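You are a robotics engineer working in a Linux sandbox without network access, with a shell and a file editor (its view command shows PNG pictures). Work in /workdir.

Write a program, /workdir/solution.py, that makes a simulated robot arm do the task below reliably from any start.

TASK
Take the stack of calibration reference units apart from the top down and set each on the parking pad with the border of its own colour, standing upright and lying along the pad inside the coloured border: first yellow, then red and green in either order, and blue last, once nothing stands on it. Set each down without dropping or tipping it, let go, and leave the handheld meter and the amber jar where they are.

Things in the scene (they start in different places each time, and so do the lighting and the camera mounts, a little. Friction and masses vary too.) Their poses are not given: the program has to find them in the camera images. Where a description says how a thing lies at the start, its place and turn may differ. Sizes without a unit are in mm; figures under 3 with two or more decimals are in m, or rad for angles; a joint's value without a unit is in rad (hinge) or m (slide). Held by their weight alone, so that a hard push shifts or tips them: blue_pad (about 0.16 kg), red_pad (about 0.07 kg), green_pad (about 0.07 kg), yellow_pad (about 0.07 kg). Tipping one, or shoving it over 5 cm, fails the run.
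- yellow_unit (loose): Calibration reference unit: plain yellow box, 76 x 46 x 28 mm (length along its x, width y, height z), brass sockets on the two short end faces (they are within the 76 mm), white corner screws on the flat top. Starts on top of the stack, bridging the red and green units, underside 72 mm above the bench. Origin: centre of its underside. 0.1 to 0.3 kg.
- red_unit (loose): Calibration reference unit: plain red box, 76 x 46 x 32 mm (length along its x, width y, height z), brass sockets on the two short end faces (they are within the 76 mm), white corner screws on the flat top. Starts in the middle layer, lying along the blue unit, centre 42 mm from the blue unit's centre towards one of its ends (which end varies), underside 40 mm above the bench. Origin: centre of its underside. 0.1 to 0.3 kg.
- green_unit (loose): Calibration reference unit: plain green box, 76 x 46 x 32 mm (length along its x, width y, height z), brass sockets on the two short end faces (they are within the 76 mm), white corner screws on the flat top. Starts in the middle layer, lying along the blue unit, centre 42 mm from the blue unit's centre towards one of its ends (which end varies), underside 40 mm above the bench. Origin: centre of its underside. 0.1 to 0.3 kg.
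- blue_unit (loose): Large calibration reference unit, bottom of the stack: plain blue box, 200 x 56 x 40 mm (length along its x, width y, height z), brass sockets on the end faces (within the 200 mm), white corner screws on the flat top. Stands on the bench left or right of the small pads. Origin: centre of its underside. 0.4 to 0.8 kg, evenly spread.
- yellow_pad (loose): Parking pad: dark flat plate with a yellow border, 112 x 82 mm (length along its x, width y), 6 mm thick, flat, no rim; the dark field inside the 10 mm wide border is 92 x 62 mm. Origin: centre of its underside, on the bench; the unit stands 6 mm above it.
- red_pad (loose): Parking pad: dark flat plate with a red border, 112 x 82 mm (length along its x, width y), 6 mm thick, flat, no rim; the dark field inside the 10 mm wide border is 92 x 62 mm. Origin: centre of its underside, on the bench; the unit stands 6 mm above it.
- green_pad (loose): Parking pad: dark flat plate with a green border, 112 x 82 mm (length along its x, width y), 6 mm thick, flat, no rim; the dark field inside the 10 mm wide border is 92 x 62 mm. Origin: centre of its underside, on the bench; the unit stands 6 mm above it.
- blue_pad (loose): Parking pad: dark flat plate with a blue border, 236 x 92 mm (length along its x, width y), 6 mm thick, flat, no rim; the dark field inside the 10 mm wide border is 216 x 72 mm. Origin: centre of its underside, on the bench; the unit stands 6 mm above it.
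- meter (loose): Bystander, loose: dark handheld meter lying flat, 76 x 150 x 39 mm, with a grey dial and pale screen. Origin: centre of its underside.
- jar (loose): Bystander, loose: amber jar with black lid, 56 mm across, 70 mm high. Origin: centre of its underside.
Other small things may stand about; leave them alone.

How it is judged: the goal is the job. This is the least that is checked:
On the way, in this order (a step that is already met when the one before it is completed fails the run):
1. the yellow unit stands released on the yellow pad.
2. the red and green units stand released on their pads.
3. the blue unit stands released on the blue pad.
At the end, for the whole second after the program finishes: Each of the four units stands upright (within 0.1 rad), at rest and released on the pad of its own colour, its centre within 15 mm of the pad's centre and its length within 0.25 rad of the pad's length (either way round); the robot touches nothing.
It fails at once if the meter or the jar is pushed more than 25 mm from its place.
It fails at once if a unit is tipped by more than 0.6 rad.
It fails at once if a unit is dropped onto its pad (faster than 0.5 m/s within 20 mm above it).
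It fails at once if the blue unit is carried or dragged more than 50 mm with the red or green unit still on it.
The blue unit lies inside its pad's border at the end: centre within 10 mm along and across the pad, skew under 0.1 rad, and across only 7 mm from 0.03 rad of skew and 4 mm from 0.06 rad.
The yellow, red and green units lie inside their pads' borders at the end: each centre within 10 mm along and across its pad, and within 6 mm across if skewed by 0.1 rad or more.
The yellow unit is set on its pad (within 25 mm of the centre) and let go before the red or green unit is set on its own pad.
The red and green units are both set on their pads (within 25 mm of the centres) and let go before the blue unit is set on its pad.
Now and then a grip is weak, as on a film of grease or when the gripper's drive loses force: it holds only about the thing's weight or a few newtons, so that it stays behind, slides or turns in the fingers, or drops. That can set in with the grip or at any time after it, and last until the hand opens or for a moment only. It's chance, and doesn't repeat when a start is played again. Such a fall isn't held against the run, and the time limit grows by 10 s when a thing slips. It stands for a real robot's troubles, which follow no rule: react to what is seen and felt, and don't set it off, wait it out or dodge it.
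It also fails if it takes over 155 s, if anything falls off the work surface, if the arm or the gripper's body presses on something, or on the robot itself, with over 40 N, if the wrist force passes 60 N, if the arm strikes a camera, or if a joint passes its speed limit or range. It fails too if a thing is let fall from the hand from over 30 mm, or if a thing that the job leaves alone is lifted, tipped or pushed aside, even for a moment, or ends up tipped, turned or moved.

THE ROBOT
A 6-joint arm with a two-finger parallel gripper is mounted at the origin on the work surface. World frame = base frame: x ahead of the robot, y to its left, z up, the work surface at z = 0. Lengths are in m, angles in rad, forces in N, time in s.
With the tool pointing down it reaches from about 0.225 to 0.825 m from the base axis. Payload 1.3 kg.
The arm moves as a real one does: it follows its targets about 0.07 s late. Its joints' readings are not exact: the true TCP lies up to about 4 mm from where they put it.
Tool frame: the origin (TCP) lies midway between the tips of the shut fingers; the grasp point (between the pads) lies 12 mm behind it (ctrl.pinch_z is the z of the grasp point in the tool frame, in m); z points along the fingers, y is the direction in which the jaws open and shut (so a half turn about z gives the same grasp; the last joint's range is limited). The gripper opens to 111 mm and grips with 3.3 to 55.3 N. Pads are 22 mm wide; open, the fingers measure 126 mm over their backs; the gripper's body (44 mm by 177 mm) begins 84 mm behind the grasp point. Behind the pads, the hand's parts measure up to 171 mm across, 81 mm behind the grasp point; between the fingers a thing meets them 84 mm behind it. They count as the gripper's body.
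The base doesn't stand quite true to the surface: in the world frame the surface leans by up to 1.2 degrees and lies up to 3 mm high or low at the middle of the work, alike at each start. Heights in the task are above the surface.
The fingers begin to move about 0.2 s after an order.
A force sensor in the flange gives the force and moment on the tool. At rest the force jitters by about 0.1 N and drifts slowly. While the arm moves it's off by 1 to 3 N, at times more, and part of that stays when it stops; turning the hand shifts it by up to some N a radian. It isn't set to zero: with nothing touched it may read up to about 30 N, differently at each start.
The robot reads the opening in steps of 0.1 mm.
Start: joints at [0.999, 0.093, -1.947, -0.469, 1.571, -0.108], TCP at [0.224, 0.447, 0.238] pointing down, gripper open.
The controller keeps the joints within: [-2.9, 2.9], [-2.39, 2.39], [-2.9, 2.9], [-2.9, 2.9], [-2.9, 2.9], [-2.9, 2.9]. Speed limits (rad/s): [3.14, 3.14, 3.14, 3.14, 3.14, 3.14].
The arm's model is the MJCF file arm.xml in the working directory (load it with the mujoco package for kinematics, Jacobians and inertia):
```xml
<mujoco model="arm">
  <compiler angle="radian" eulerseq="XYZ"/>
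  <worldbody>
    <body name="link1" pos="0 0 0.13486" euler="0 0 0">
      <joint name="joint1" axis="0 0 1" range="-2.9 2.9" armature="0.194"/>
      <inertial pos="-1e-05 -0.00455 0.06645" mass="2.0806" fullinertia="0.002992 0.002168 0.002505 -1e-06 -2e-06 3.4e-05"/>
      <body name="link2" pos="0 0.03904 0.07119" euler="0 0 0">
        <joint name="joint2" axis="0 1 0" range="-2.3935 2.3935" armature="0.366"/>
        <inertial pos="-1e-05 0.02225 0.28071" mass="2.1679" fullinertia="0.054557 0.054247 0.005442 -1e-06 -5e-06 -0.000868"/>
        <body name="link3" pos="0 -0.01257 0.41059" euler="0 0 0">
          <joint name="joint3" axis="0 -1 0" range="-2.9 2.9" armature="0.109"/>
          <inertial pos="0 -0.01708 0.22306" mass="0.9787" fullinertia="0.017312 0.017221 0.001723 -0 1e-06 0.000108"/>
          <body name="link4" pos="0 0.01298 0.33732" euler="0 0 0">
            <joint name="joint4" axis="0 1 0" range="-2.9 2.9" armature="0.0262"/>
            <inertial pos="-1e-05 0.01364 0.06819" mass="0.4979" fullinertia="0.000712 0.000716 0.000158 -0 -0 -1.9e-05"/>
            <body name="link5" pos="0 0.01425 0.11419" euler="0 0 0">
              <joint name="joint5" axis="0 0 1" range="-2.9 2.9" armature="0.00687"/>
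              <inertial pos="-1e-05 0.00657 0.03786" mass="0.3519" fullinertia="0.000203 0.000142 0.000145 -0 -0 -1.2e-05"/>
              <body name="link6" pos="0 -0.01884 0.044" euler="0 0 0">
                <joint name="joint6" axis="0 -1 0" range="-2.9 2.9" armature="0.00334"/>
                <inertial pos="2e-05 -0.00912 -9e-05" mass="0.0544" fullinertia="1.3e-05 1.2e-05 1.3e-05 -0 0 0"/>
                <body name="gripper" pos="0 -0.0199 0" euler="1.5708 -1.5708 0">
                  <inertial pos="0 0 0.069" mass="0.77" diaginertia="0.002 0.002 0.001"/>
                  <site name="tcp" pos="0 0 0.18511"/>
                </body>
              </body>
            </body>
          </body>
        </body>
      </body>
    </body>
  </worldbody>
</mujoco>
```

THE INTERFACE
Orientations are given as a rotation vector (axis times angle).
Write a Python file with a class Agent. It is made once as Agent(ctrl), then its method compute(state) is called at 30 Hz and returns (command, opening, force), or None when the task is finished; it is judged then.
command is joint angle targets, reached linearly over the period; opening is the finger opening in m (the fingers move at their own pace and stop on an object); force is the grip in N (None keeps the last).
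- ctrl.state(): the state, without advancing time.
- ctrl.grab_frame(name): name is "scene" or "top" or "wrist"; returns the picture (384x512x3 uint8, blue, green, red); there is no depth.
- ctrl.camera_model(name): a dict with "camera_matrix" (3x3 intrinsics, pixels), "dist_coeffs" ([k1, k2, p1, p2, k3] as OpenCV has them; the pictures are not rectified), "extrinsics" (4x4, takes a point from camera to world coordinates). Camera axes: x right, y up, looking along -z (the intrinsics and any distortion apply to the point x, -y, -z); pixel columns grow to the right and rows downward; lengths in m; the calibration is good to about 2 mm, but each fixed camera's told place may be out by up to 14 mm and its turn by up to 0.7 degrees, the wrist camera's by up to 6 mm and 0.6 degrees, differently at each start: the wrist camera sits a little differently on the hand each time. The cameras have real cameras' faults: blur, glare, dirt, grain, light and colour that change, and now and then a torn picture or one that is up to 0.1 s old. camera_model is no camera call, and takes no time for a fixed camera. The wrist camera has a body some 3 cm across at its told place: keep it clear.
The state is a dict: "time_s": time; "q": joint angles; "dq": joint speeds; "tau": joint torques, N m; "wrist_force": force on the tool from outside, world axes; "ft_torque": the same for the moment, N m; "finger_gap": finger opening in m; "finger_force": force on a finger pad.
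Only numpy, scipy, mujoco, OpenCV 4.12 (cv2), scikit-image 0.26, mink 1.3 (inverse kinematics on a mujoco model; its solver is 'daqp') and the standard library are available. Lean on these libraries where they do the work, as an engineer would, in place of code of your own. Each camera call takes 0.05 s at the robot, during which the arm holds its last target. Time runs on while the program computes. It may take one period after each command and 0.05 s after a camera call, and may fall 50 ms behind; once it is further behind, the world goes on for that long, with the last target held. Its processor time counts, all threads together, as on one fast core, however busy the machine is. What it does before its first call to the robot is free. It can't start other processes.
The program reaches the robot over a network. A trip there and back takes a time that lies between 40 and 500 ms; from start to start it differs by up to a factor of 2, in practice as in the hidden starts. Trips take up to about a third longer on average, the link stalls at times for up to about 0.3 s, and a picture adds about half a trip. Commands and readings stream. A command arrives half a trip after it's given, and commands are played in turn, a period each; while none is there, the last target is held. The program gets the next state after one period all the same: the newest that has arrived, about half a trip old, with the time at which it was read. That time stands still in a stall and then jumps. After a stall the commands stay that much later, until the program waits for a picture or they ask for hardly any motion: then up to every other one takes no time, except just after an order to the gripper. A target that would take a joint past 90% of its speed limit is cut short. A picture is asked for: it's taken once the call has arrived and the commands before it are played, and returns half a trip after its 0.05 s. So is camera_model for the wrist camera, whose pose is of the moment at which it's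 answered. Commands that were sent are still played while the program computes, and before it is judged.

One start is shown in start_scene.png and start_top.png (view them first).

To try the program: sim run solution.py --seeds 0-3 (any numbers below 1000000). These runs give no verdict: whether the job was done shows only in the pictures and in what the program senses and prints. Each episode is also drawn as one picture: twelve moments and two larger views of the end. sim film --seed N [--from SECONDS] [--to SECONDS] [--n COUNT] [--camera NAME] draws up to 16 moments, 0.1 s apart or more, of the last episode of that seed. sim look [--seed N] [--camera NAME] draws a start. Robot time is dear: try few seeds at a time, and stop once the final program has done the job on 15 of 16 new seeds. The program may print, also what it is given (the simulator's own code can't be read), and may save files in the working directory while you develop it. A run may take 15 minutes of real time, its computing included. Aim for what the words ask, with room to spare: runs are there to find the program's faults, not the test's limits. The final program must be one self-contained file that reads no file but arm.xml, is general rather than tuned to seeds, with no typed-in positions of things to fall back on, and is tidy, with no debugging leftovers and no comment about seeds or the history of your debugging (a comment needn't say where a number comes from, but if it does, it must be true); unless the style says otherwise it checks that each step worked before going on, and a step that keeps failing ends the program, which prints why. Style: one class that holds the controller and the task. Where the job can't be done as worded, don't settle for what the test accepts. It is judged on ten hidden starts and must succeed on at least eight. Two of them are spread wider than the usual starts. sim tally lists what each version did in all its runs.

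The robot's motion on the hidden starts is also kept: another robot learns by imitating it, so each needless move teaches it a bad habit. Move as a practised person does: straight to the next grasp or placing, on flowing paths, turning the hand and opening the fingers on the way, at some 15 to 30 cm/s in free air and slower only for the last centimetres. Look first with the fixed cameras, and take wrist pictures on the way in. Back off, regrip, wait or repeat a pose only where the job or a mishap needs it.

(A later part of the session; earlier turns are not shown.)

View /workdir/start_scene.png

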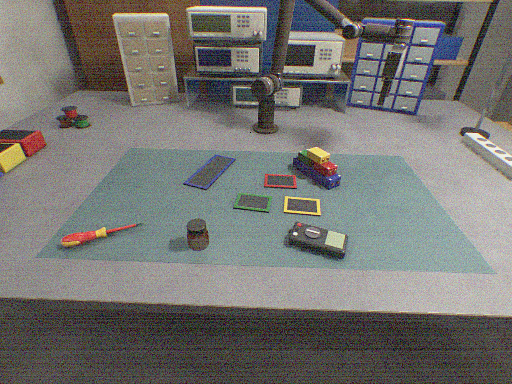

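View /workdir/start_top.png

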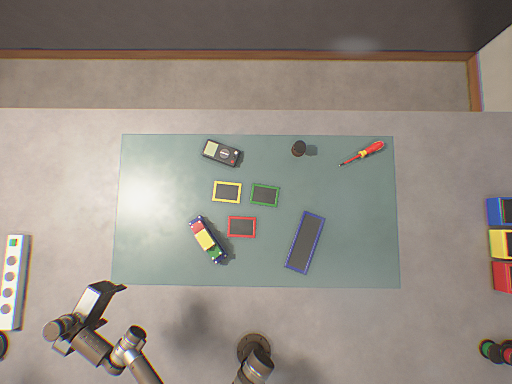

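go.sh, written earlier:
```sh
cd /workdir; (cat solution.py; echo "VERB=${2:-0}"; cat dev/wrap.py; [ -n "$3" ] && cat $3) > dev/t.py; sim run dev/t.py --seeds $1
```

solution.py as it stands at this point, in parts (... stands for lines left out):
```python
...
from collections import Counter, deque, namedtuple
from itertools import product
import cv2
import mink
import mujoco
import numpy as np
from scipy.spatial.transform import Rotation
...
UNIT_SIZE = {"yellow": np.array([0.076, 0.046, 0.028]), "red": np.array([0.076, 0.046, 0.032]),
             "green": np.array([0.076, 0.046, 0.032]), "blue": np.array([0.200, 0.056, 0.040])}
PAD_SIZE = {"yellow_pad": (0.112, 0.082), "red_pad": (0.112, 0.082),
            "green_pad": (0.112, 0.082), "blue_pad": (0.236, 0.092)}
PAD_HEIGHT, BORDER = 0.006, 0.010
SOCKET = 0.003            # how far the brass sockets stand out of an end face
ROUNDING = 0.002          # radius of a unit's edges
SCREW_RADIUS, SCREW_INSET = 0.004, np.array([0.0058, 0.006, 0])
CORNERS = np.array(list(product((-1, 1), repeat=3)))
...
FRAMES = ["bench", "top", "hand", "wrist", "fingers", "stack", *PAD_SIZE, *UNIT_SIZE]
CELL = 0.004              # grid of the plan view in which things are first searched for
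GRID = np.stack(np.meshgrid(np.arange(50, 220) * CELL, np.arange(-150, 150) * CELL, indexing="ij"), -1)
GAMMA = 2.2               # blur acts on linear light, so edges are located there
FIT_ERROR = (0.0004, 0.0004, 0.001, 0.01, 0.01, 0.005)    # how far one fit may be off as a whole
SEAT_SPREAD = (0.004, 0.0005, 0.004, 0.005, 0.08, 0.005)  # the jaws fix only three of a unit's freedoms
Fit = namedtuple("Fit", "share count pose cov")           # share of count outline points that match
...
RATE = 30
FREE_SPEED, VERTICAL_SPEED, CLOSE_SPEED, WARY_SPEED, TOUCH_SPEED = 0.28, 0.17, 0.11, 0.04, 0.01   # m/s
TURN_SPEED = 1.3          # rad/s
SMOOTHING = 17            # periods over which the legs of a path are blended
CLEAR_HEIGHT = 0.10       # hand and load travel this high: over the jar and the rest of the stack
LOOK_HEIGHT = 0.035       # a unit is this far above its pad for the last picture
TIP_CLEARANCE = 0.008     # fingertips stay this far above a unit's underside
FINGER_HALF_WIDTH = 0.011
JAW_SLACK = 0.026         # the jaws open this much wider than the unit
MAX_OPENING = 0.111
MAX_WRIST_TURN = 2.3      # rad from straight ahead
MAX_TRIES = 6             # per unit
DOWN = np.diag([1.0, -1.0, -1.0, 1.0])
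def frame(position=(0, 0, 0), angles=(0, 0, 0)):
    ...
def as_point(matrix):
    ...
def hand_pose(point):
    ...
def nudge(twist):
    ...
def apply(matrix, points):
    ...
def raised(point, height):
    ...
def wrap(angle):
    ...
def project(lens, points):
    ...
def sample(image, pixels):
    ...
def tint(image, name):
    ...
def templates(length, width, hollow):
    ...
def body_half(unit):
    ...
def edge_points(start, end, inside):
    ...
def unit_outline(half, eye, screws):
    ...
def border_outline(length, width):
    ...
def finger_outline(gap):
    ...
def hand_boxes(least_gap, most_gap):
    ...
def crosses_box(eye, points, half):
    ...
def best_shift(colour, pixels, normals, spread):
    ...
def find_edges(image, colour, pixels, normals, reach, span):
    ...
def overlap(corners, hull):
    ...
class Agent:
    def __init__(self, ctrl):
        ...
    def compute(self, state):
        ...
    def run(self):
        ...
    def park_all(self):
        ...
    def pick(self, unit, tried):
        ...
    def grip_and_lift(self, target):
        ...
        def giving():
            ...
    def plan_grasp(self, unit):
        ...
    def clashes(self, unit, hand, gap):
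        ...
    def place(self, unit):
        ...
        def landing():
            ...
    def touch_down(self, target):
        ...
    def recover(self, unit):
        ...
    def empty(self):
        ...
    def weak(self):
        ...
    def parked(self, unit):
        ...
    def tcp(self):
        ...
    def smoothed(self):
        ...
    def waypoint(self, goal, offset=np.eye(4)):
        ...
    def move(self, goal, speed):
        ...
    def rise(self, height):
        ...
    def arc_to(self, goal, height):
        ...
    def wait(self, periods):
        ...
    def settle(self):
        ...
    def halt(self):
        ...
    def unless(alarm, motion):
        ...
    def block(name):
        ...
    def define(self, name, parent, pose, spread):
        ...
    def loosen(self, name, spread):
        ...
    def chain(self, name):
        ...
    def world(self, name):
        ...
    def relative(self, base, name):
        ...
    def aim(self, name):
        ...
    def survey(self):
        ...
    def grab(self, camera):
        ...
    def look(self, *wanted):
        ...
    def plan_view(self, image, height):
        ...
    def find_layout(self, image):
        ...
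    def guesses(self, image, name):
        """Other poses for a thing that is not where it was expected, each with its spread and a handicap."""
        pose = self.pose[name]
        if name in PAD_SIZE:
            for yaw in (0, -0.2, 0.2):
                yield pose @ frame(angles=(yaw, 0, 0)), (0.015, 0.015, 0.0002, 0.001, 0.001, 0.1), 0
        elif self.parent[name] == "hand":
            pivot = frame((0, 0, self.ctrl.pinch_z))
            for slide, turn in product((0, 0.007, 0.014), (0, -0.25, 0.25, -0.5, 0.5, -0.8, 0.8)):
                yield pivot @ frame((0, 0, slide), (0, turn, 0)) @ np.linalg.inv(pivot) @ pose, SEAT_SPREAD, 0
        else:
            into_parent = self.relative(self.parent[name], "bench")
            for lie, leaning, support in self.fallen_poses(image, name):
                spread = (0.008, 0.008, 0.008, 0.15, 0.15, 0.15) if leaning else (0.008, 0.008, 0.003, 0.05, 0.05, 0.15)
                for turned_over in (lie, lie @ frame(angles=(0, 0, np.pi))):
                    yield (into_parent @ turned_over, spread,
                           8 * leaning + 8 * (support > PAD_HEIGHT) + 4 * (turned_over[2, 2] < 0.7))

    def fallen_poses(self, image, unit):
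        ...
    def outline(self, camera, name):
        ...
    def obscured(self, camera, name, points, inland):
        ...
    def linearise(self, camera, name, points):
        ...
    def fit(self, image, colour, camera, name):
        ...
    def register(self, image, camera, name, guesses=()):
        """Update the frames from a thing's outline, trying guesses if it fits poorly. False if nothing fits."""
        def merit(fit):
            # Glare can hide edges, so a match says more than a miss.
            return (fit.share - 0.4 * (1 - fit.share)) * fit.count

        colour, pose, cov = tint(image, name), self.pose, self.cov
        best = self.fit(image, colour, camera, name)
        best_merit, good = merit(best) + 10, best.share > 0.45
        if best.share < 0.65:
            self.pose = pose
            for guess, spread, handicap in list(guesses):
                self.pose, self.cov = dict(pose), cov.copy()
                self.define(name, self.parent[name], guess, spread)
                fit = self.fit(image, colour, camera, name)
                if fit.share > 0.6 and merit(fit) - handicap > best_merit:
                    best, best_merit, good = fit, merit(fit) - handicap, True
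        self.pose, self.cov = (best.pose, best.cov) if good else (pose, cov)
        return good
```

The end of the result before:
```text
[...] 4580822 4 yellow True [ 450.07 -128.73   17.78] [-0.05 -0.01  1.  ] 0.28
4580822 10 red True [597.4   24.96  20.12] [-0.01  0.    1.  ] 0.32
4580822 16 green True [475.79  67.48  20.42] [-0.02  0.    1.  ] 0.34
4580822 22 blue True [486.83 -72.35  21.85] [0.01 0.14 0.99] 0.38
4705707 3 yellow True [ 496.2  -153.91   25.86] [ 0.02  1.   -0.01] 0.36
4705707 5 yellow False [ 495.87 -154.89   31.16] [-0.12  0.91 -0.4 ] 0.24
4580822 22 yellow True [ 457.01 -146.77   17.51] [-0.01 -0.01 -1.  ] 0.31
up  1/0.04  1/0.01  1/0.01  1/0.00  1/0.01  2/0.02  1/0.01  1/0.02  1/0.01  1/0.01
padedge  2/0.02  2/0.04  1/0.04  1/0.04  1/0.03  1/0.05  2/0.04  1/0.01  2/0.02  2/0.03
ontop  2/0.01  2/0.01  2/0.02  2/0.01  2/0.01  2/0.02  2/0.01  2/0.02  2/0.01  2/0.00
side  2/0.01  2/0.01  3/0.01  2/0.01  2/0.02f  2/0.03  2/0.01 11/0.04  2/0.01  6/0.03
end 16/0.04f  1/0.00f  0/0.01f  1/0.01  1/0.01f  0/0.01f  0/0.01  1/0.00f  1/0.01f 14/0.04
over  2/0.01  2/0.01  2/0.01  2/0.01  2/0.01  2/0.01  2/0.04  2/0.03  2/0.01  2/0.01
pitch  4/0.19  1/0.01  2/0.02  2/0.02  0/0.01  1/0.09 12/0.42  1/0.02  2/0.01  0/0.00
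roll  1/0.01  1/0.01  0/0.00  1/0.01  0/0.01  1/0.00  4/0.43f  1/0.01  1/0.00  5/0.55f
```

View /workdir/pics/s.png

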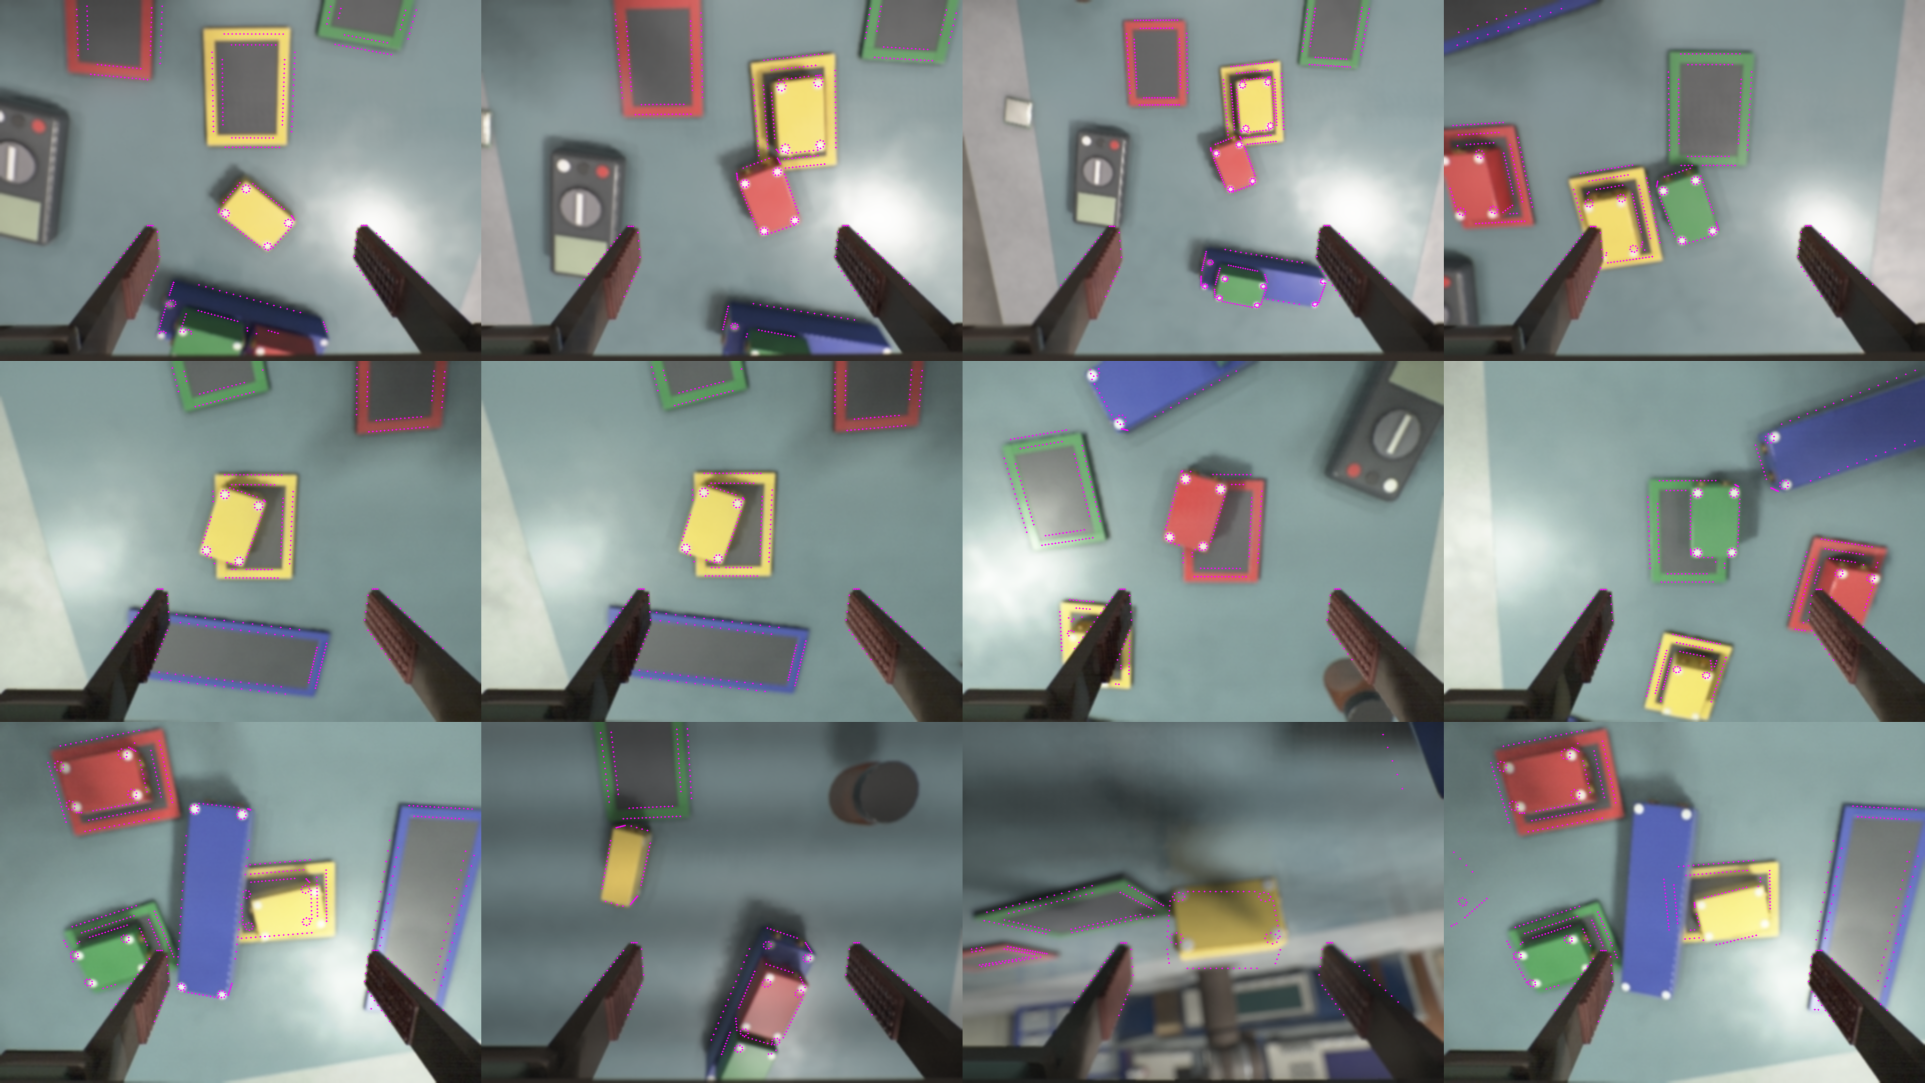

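```bash
cd /workdir; python3 - <<'E'
s=open('solution.py').read()
def rep(a,b):
    global s
    assert s.count(a)==1,a
    s=s.replace(a,b)
rep("""            for lie, leaning, support in self.fallen_poses(image, name):
""","""            last = self.relative("bench", name)
            nudged = [(frame(last[:3, 3], (yaw, 0, 0)) @ frame(-last[:3, 3]) @ last, False, 0) for yaw in (0, -0.2, 0.2)]
            for lie, leaning, support in (*nudged, *self.fallen_poses(image, name)):
""")
rep("4 * (turned_over[2, 2] < 0.7))","8 * (not upright(turned_over)))")
rep("def wrap(",'''def upright(pose):
    return pose[2, 2] > 0.7


def wrap(''')
rep("""        if best.share < 0.65:
""","""        tumbled = self.parent[name] != "hand" and not upright(pose[name])    # may be the other way up
        if best.share < 0.65 or tumbled:
""")
rep("merit(best) + 10, best.share > 0.45","merit(best) + 10, best.share > 0.45")
rep("""        best_merit, good = merit(best) + 10, best.share > 0.45
        tumbled = self.parent[name] != "hand" and not upright(pose[name])    # may be the other way up
""","""        tumbled = self.parent[name] != "hand" and not upright(pose[name])    # may be the other way up
        best_merit, good = merit(best) + 10 * (not tumbled), best.share > 0.45
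""")
open('solution.py','w').write(s)
E
OMP_NUM_THREADS=1 python3 dev/search.py | tail -11; bash dev/go.sh 11-13 0 dev/drop.py
```

```text
4705707 3 yellow True [ 496.2  -153.91   25.86] [ 0.02  1.   -0.01] 0.40
4705707 5 yellow True [ 492.36 -159.51   26.81] [-0.07 -0.91  0.4 ] 0.23
4580822 22 yellow True [ 460.69 -145.63   19.84] [-0.    0.16  0.99] 0.29
up  1/0.04  1/0.01  1/0.01  1/0.00  1/0.01  2/0.02  1/0.01  1/0.02  1/0.01  1/0.01
padedge  2/0.02  2/0.04  1/0.04  1/0.04  1/0.03  1/0.05  2/0.04  1/0.01  2/0.02  2/0.03
ontop  2/0.01  2/0.01  2/0.02  2/0.01  2/0.01  2/0.02  2/0.01  2/0.02  2/0.01  2/0.00
side  2/0.01  2/0.01  3/0.01  2/0.01  2/0.02f  2/0.03  2/0.01 11/0.04  2/0.01  6/0.03
end 16/0.04f  1/0.00f  0/0.01f  1/0.01  1/0.01f  0/0.01f  0/0.01  1/0.00f  1/0.01f 14/0.04
over  2/0.01  2/0.01  2/0.01  2/0.01  2/0.01  2/0.01  2/0.04  2/0.03  2/0.01  2/0.01
pitch  4/0.19  1/0.01  2/0.02  2/0.02  0/0.01  1/0.09 12/0.42  1/0.02  2/0.01  0/0.00
roll  1/0.01  1/0.01  0/0.00  1/0.01  0/0.01  1/0.00  4/0.43f  1/0.01  1/0.00  5/0.52
seed 11: ran (76.02 s, 2.0 s of it while the program computed)
  peaks (forces smoothed over 0.04 s; joint_speed as a share of its limit): {'wrist_N': 9.02, 'joint_speed': 0.52}
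  printed:
    id 4580822
    drops {'yellow': 35, 'red': 22, 'green': 23, 'blue': 28}
    7.5 place yellow slipped out of the fingers off [317.6 -85. ] skew -0.989 
    The yellow unit slipped out of the fingers; looking for it again.
       t=7.5 tcp [ 474.2 -139.2   96.5]
       #3 9.1 True yellow:0.94/65*0.00 yellow_pad:0.99/84 red_pad:1.00/60 green_pad:1.00/38 blue_pad:1.00/90 hand [ 0.3 -0.4  0.5 -0.5 -0.3 -0.4]
       found yellow [ 454.9 -119.5   18.4] up [-0.2  0.1 10. ] set()
    17.1 place yellow None off [0.2 0.3] skew -0.002 z -0.4 seat [ 0.4  0.1  4.3 -0.5 -9.7 -1.5]
    23.2 place red slipped out of the fingers off [151.6  65.2] skew -1.089 
    The red unit slipped out of the fingers; looking for it again.
       t=23.2 tcp [620.3  -1.8  96.8]
       #8 24.8 True red:0.97/38*0.00 yellow_pad:1.00/40 red_pad:1.00/87 green_pad:0.94/120 blue:0.71/42 hand [ 1.7 -0.3  0.6 -1.6  1.3  1. ]
       found red [616.  -15.6  14.8] up [-1.   2.5 -9.6] {'yellow'}
       #9 27.8 True red:0.82/79*0.81 yellow_pad:0.75/59 red_pad:1.00/76 green_pad:0.84/120 -blue_pad:0.31/13 blue:1.00/18 -yellow:0.21/14 hand [ 1.1  1.6 -0.7  0.8  2.8  0.4]
    The grip is weak; gripping again.
    37.9 place red None off [-0.7  0.1] skew 0.002 z -0.5 seat [  0.3   0.    4.9   0.  -16.2  -0.5]
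       #13 41.2 True green:0.81/84 red_pad:1.00/38 blue:0.86/63*0.52 red:0.92/26 hand [ 0.3 -0.1 -1.6  0.   0.3  0.2]
    45.1 place green slipped out of the fingers off [ 120.7 -207.6] skew -1.213 
    The green unit slipped out of the fingers; looking for it again.
       t=45.1 tcp [477.5  63.3 111. ]
       #14 46.8 True green:0.99/74*0.00 yellow_pad:0.99/71 red_pad:1.00/69 green_pad:0.95/81 blue:0.87/62 red:0.82/45 yellow:0.93/41 hand [-0.7 -0.8 -0.7  1.3  0.8 -0.5]
       found green [474.5  67.   19.5] up [-0.3  0.1 10. ] {'red', 'yellow'}
    The grip is weak; gripping again.
    55.7 place green None off [ 3.5 -0.1] skew -0.010 z 2.2 seat [  1.8   0.    7.2  -1.2 -30.9  -1.2]
    62.7 place blue slipped out of the fingers off [ -66.5 -488.2] skew 0.694 
    The blue unit slipped out of the fingers; looking for it again.
       t=62.7 tcp [ 486.1 -116.   111.2]
       #19 64.3 True blue:0.81/98*0.00 yellow_pad:0.94/83 red_pad:1.00/76 green_pad:0.83/59 blue_pad:1.00/81 green:0.71/52 red:0.87/61 yellow:0.78/67 hand [ 1.1 -2.9 -0.8  4.9  2.2 -0.5]
       found blue [484.9 -65.   20.7] up [ 0.2 -0.  10. ] {'red', 'green', 'yellow'}
    74.6 place blue None off [-0.4  2.2] skew -0.001 z -0.5 seat [-39.8   0.5   8.6  -2.6 -25.3  -0.2]
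    All four units stand inside the borders of their pads.
    weak 37 (7.125, 'place yellow') (62.675, 'place blue')
    mount [0.7 4.1 1.4 2.8 7.7 0.2] bench [ 0.   0.   4.8 -3.5 12.1 -0. ]
seed 12: ran (77.43 s, 2.39 s of it while the program computed)
  peaks (forces smoothed over 0.04 s; joint_speed as a share of its limit): {'wrist_N': 7.04, 'joint_speed': 0.63}
  printed:
    id 4705707
    drops {'yellow': 11, 'red': 32, 'green': 17, 'blue': 39}
    8.1 place yellow slipped out of the fingers off [-469.4  -12.1] skew -0.457 
    The yellow unit slipped out of the fingers; looking for it again.
       t=8.1 tcp [ 599.7 -190.4  124.4]
       #3 9.8 True yellow:0.94/82*0.00 green_pad:0.97/80 blue:0.80/49 red:0.88/84 hand [ 0.4 -0.3  0.3 -1.4  0.3  0.5]
       found yellow [ 475.8 -149.9   15.8] up [-0.4  0.2 10. ] set()
    The grip is weak; gripping again.
    20.2 place yellow None off [0.3 0.3] skew -0.004 z 0.4 seat [  1.9   0.1   3.6  -0.6 -21.8  -1.4]
    27.6 place red slipped out of the fingers off [-390.3 -220.6] skew -0.309 
    The red unit slipped out of the fingers; looking for it again.
       t=27.6 tcp [499.7  19.1 113.7]
       #8 29.4 True red:0.98/52*0.00 yellow_pad:1.00/76 red_pad:1.00/120 green_pad:0.99/118 yellow:0.77/64 hand [ 0.5 -0.6  2.   1.9  1.9 -0.1]
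       found red [465.3  24.9  17.7] up [ 0.5  1.1 -9.9] {'yellow'}
       #9 31.6 True red:0.99/79*1.00 yellow_pad:1.00/68 red_pad:1.00/94 green_pad:1.00/36 yellow:0.92/76 hand [-1.   0.9  0.2 -0.2 -0.4  0.2]
    44.6 place red None off [ 0.2 -1.4] skew 0.006 z -1.1 seat [   0.6    0.     5.6   40.6   40.6 1569.9]
    The grip is weak; gripping again.
    53.5 place green slipped out of the fingers off [-315.   -92.8] skew -0.345 
    The green unit slipped out of the fingers; looking for it again.
       t=53.5 tcp [ 553.4 -179.5  111.8]
       #15 55.1 True green:0.93/84*0.00 green_pad:1.00/86 blue:0.88/43 hand [ 0.6  0.2 -0.7 -0.2  0.   0.4]
       found green [ 526.7 -204.1   10.2] up [-0.3 -3.2  9.5] {'yellow', 'red'}
       #16 56.9 True green:0.90/84*0.39 green_pad:1.00/41 hand [ 0.   0.2 -0.5 -0.2 -0.1  0.1]
    66.3 place green None off [ 0.7 -0.6] skew -0.008 z 1.7 seat [  0.8   0.    6.   -0.6 -17.9  -1.3]
    74.2 place blue slipped out of the fingers off [-300.   632.7] skew 1.419 
    The blue unit slipped out of the fingers; looking for it again.
       t=74.2 tcp [540.8  64.8 113.3]
       #21 75.8 True blue:0.61/66*0.00 yellow_pad:0.78/104 red_pad:0.85/74 green_pad:1.00/73 blue_pad:1.00/46 green:0.88/58 red:0.93/69 yellow:1.00/60 hand [ 0.7  0.9 -0.9 -0.3  2.2  2.3]
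       found blue [532.6  38.3  28.1] up [-0.2 10.   0.3] {'yellow', 'green', 'red'}
    Giving up: the blue unit lies on its side and is too long to be righted.
    weak 42 (7.775, 'place yellow') (74.1333, 'place blue')
    mount [ 1.2 -1.  -4.7  4.4 -2.8 -1.3] bench [ 0.  -0.   3.5  6.3  7.7 -0. ]
seed 13: ran (84.31 s, 2.81 s of it while the program computed)
  peaks (forces smoothed over 0.04 s; joint_speed as a share of its limit): {'wrist_N': 10.29, 'joint_speed': 0.62}
  printed:
    id 4896424
    drops {'yellow': 33, 'red': 44, 'green': 35, 'blue': 31}
       #3 8.3 False -yellow:0.12/49*0.12 yellow_pad:1.00/55 -yellow:0.21/29*0.21 yellow_pad:1.00/59 hand [ 0.5 -0.   0.5 -0.   0.   0.3]
    8.5 place yellow slipped out of the fingers off [1.8 0.8] skew 0.003 z 33.5 seat [0. 0. 6. 0. 0. 0.]
    The yellow unit slipped out of the fingers; looking for it again.
       t=8.5 tcp [696.7 -35.   47. ]
       #5 10.1 True yellow:0.88/75*0.03 yellow_pad:0.97/91 red_pad:1.00/82 green_pad:1.00/36 blue:0.97/33 green:0.98/45 red:0.93/80 hand [-0.3 -0.5 -0.7  1.  -0.4  1. ]
       found yellow [696.1 -11.3  16.1] up [ 0.4 -0.1 10. ] set()
    18.1 place yellow None off [-1.3  0.4] skew -0.001 z -0.5 seat [  1.4   0.2   5.1  -0.5 -34.6  -0.5]
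    25.4 place red slipped out of the fingers off [0.7 2.2] skew -0.001 z 29.9 seat [  0.8   0.1   8.1  -0.6 -13.5   0.1]
    The red unit slipped out of the fingers; looking for it again.
       t=25.4 tcp [559.8  65.2  44.2]
       #11 26.9 True red:0.88/73*0.00 yellow_pad:1.00/76 red_pad:1.00/79 green_pad:1.00/120 blue_pad:1.00/13 blue:1.00/19 yellow:0.97/59 hand [-0.4 -0.   0.3  0.7 -1.1  2.6]
       found red [579.3  86.3  19.4] up [ 0.1  0.  10. ] {'yellow'}
    34.2 place red None off [ 0.8 -0.5] skew -0.003 z 1.3 seat [  0.7   0.1   6.1  -0.4 -25.8   0.5]
       #16 41.8 False -green:0.06/31*0.06 green_pad:0.96/51 -green:0.08/48*0.08 green_pad:0.94/67 hand [0.2 0.4 0.8 0.  0.1 0. ]
    42.0 place green slipped out of the fingers off [1.8 1. ] skew -0.003 z 32.8 seat [-0.   0.   5.  -0.  -0.1  0. ]
    The green unit slipped out of the fingers; looking for it again.
       t=42.0 tcp [447.3  33.6  50.2]
       #18 43.6 True green:0.91/75*0.00 yellow_pad:1.00/51 red_pad:1.00/82 green_pad:0.98/81 blue:0.85/41 red:0.86/49 yellow:0.96/23 hand [ 0.2  1.2  1.3 -0.1  0.   2. ]
       found green [422.1  39.6  19.9] up [-0.1  0.  10. ] {'yellow', 'red'}
    51.1 place green None off [-0.3 -0.7] skew -0.002 z 0.3 seat [  0.6  -0.    6.6  -0.8 -11.6  -0.5]
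    58.1 place blue slipped out of the fingers off [-208.2  444.6] skew -0.400 
    The blue unit slipped out of the fingers; looking for it again.
       t=58.1 tcp [559.2 189.9 116.5]
       #23 59.5 True blue:1.00/66*0.00 red_pad:1.00/93 green_pad:0.95/43 blue_pad:0.97/90 green:0.94/48 red:0.73/60 hand [-0.1 -0.4 -0.6  1.7  0.5  0.6]
       found blue [603.9 227.3  19.6] up [  0.    0.1 -10. ] {'yellow', 'green', 'red'}
       #24 61.6 True blue:1.00/42*1.00 yellow_pad:1.00/48 red_pad:1.00/52 blue_pad:1.00/54 red:0.77/22 yellow:0.97/34 hand [-0.7  0.  -0.8  0.3 -1.3  1.7]
       #26 70.5 True blue_pad:1.00/40 blue:1.00/34*1.00 hand [-0.2  0.6  0.2  0.5 -0.8 -0.6]
    70.5 place blue does not stand inside its pad's border yet off [1.  0.3] skew -0.716 z 78.2 seat [   -0.2    -0.1    -0.5  2902.7    -1.1 -1200.9]
    The blue unit does not stand inside its pad's border yet; looking for it again.
       t=70.5 tcp [551.7 342.3 119. ]
       #27 72.2 True blue:0.89/47*0.89 red_pad:1.00/13 blue_pad:1.00/65 hand [-0.5 -0.5 -1.9  2.7 -0.4  0.2]
       found blue [554.5 342.2 105.7] up [10. -0. -0.] {'yellow', 'green', 'red'}
       #28 74.0 True blue:0.88/86*0.88 yellow_pad:1.00/39 red_pad:1.00/46 blue_pad:1.00/41 red:1.00/19 yellow:0.87/23 hand [-0.9  0.  -0.7  0.9 -1.1  2.8]
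    82.9 place blue None off [1.3 0.3] skew -0.005 z -0.7 seat [  -0.    -0.2    0.2    0.  -784.1    2. ]
    All four units stand inside the borders of their pads.
    weak 33 (24.85, 'place red') (58.0167, 'place blue')
    mount [-1.   1.5 -3.4 -3.2  5.5 -2.1] bench [ 0.  -0.   3.3  2.8  7.6  0.1]
seed 11 drawn, picture: /workdir/pics/film_26_11.png
seed 12 drawn, picture: /workdir/pics/film_26_12.png
seed 13 drawn, picture: /workdir/pics/film_26_13.png
3 run
```

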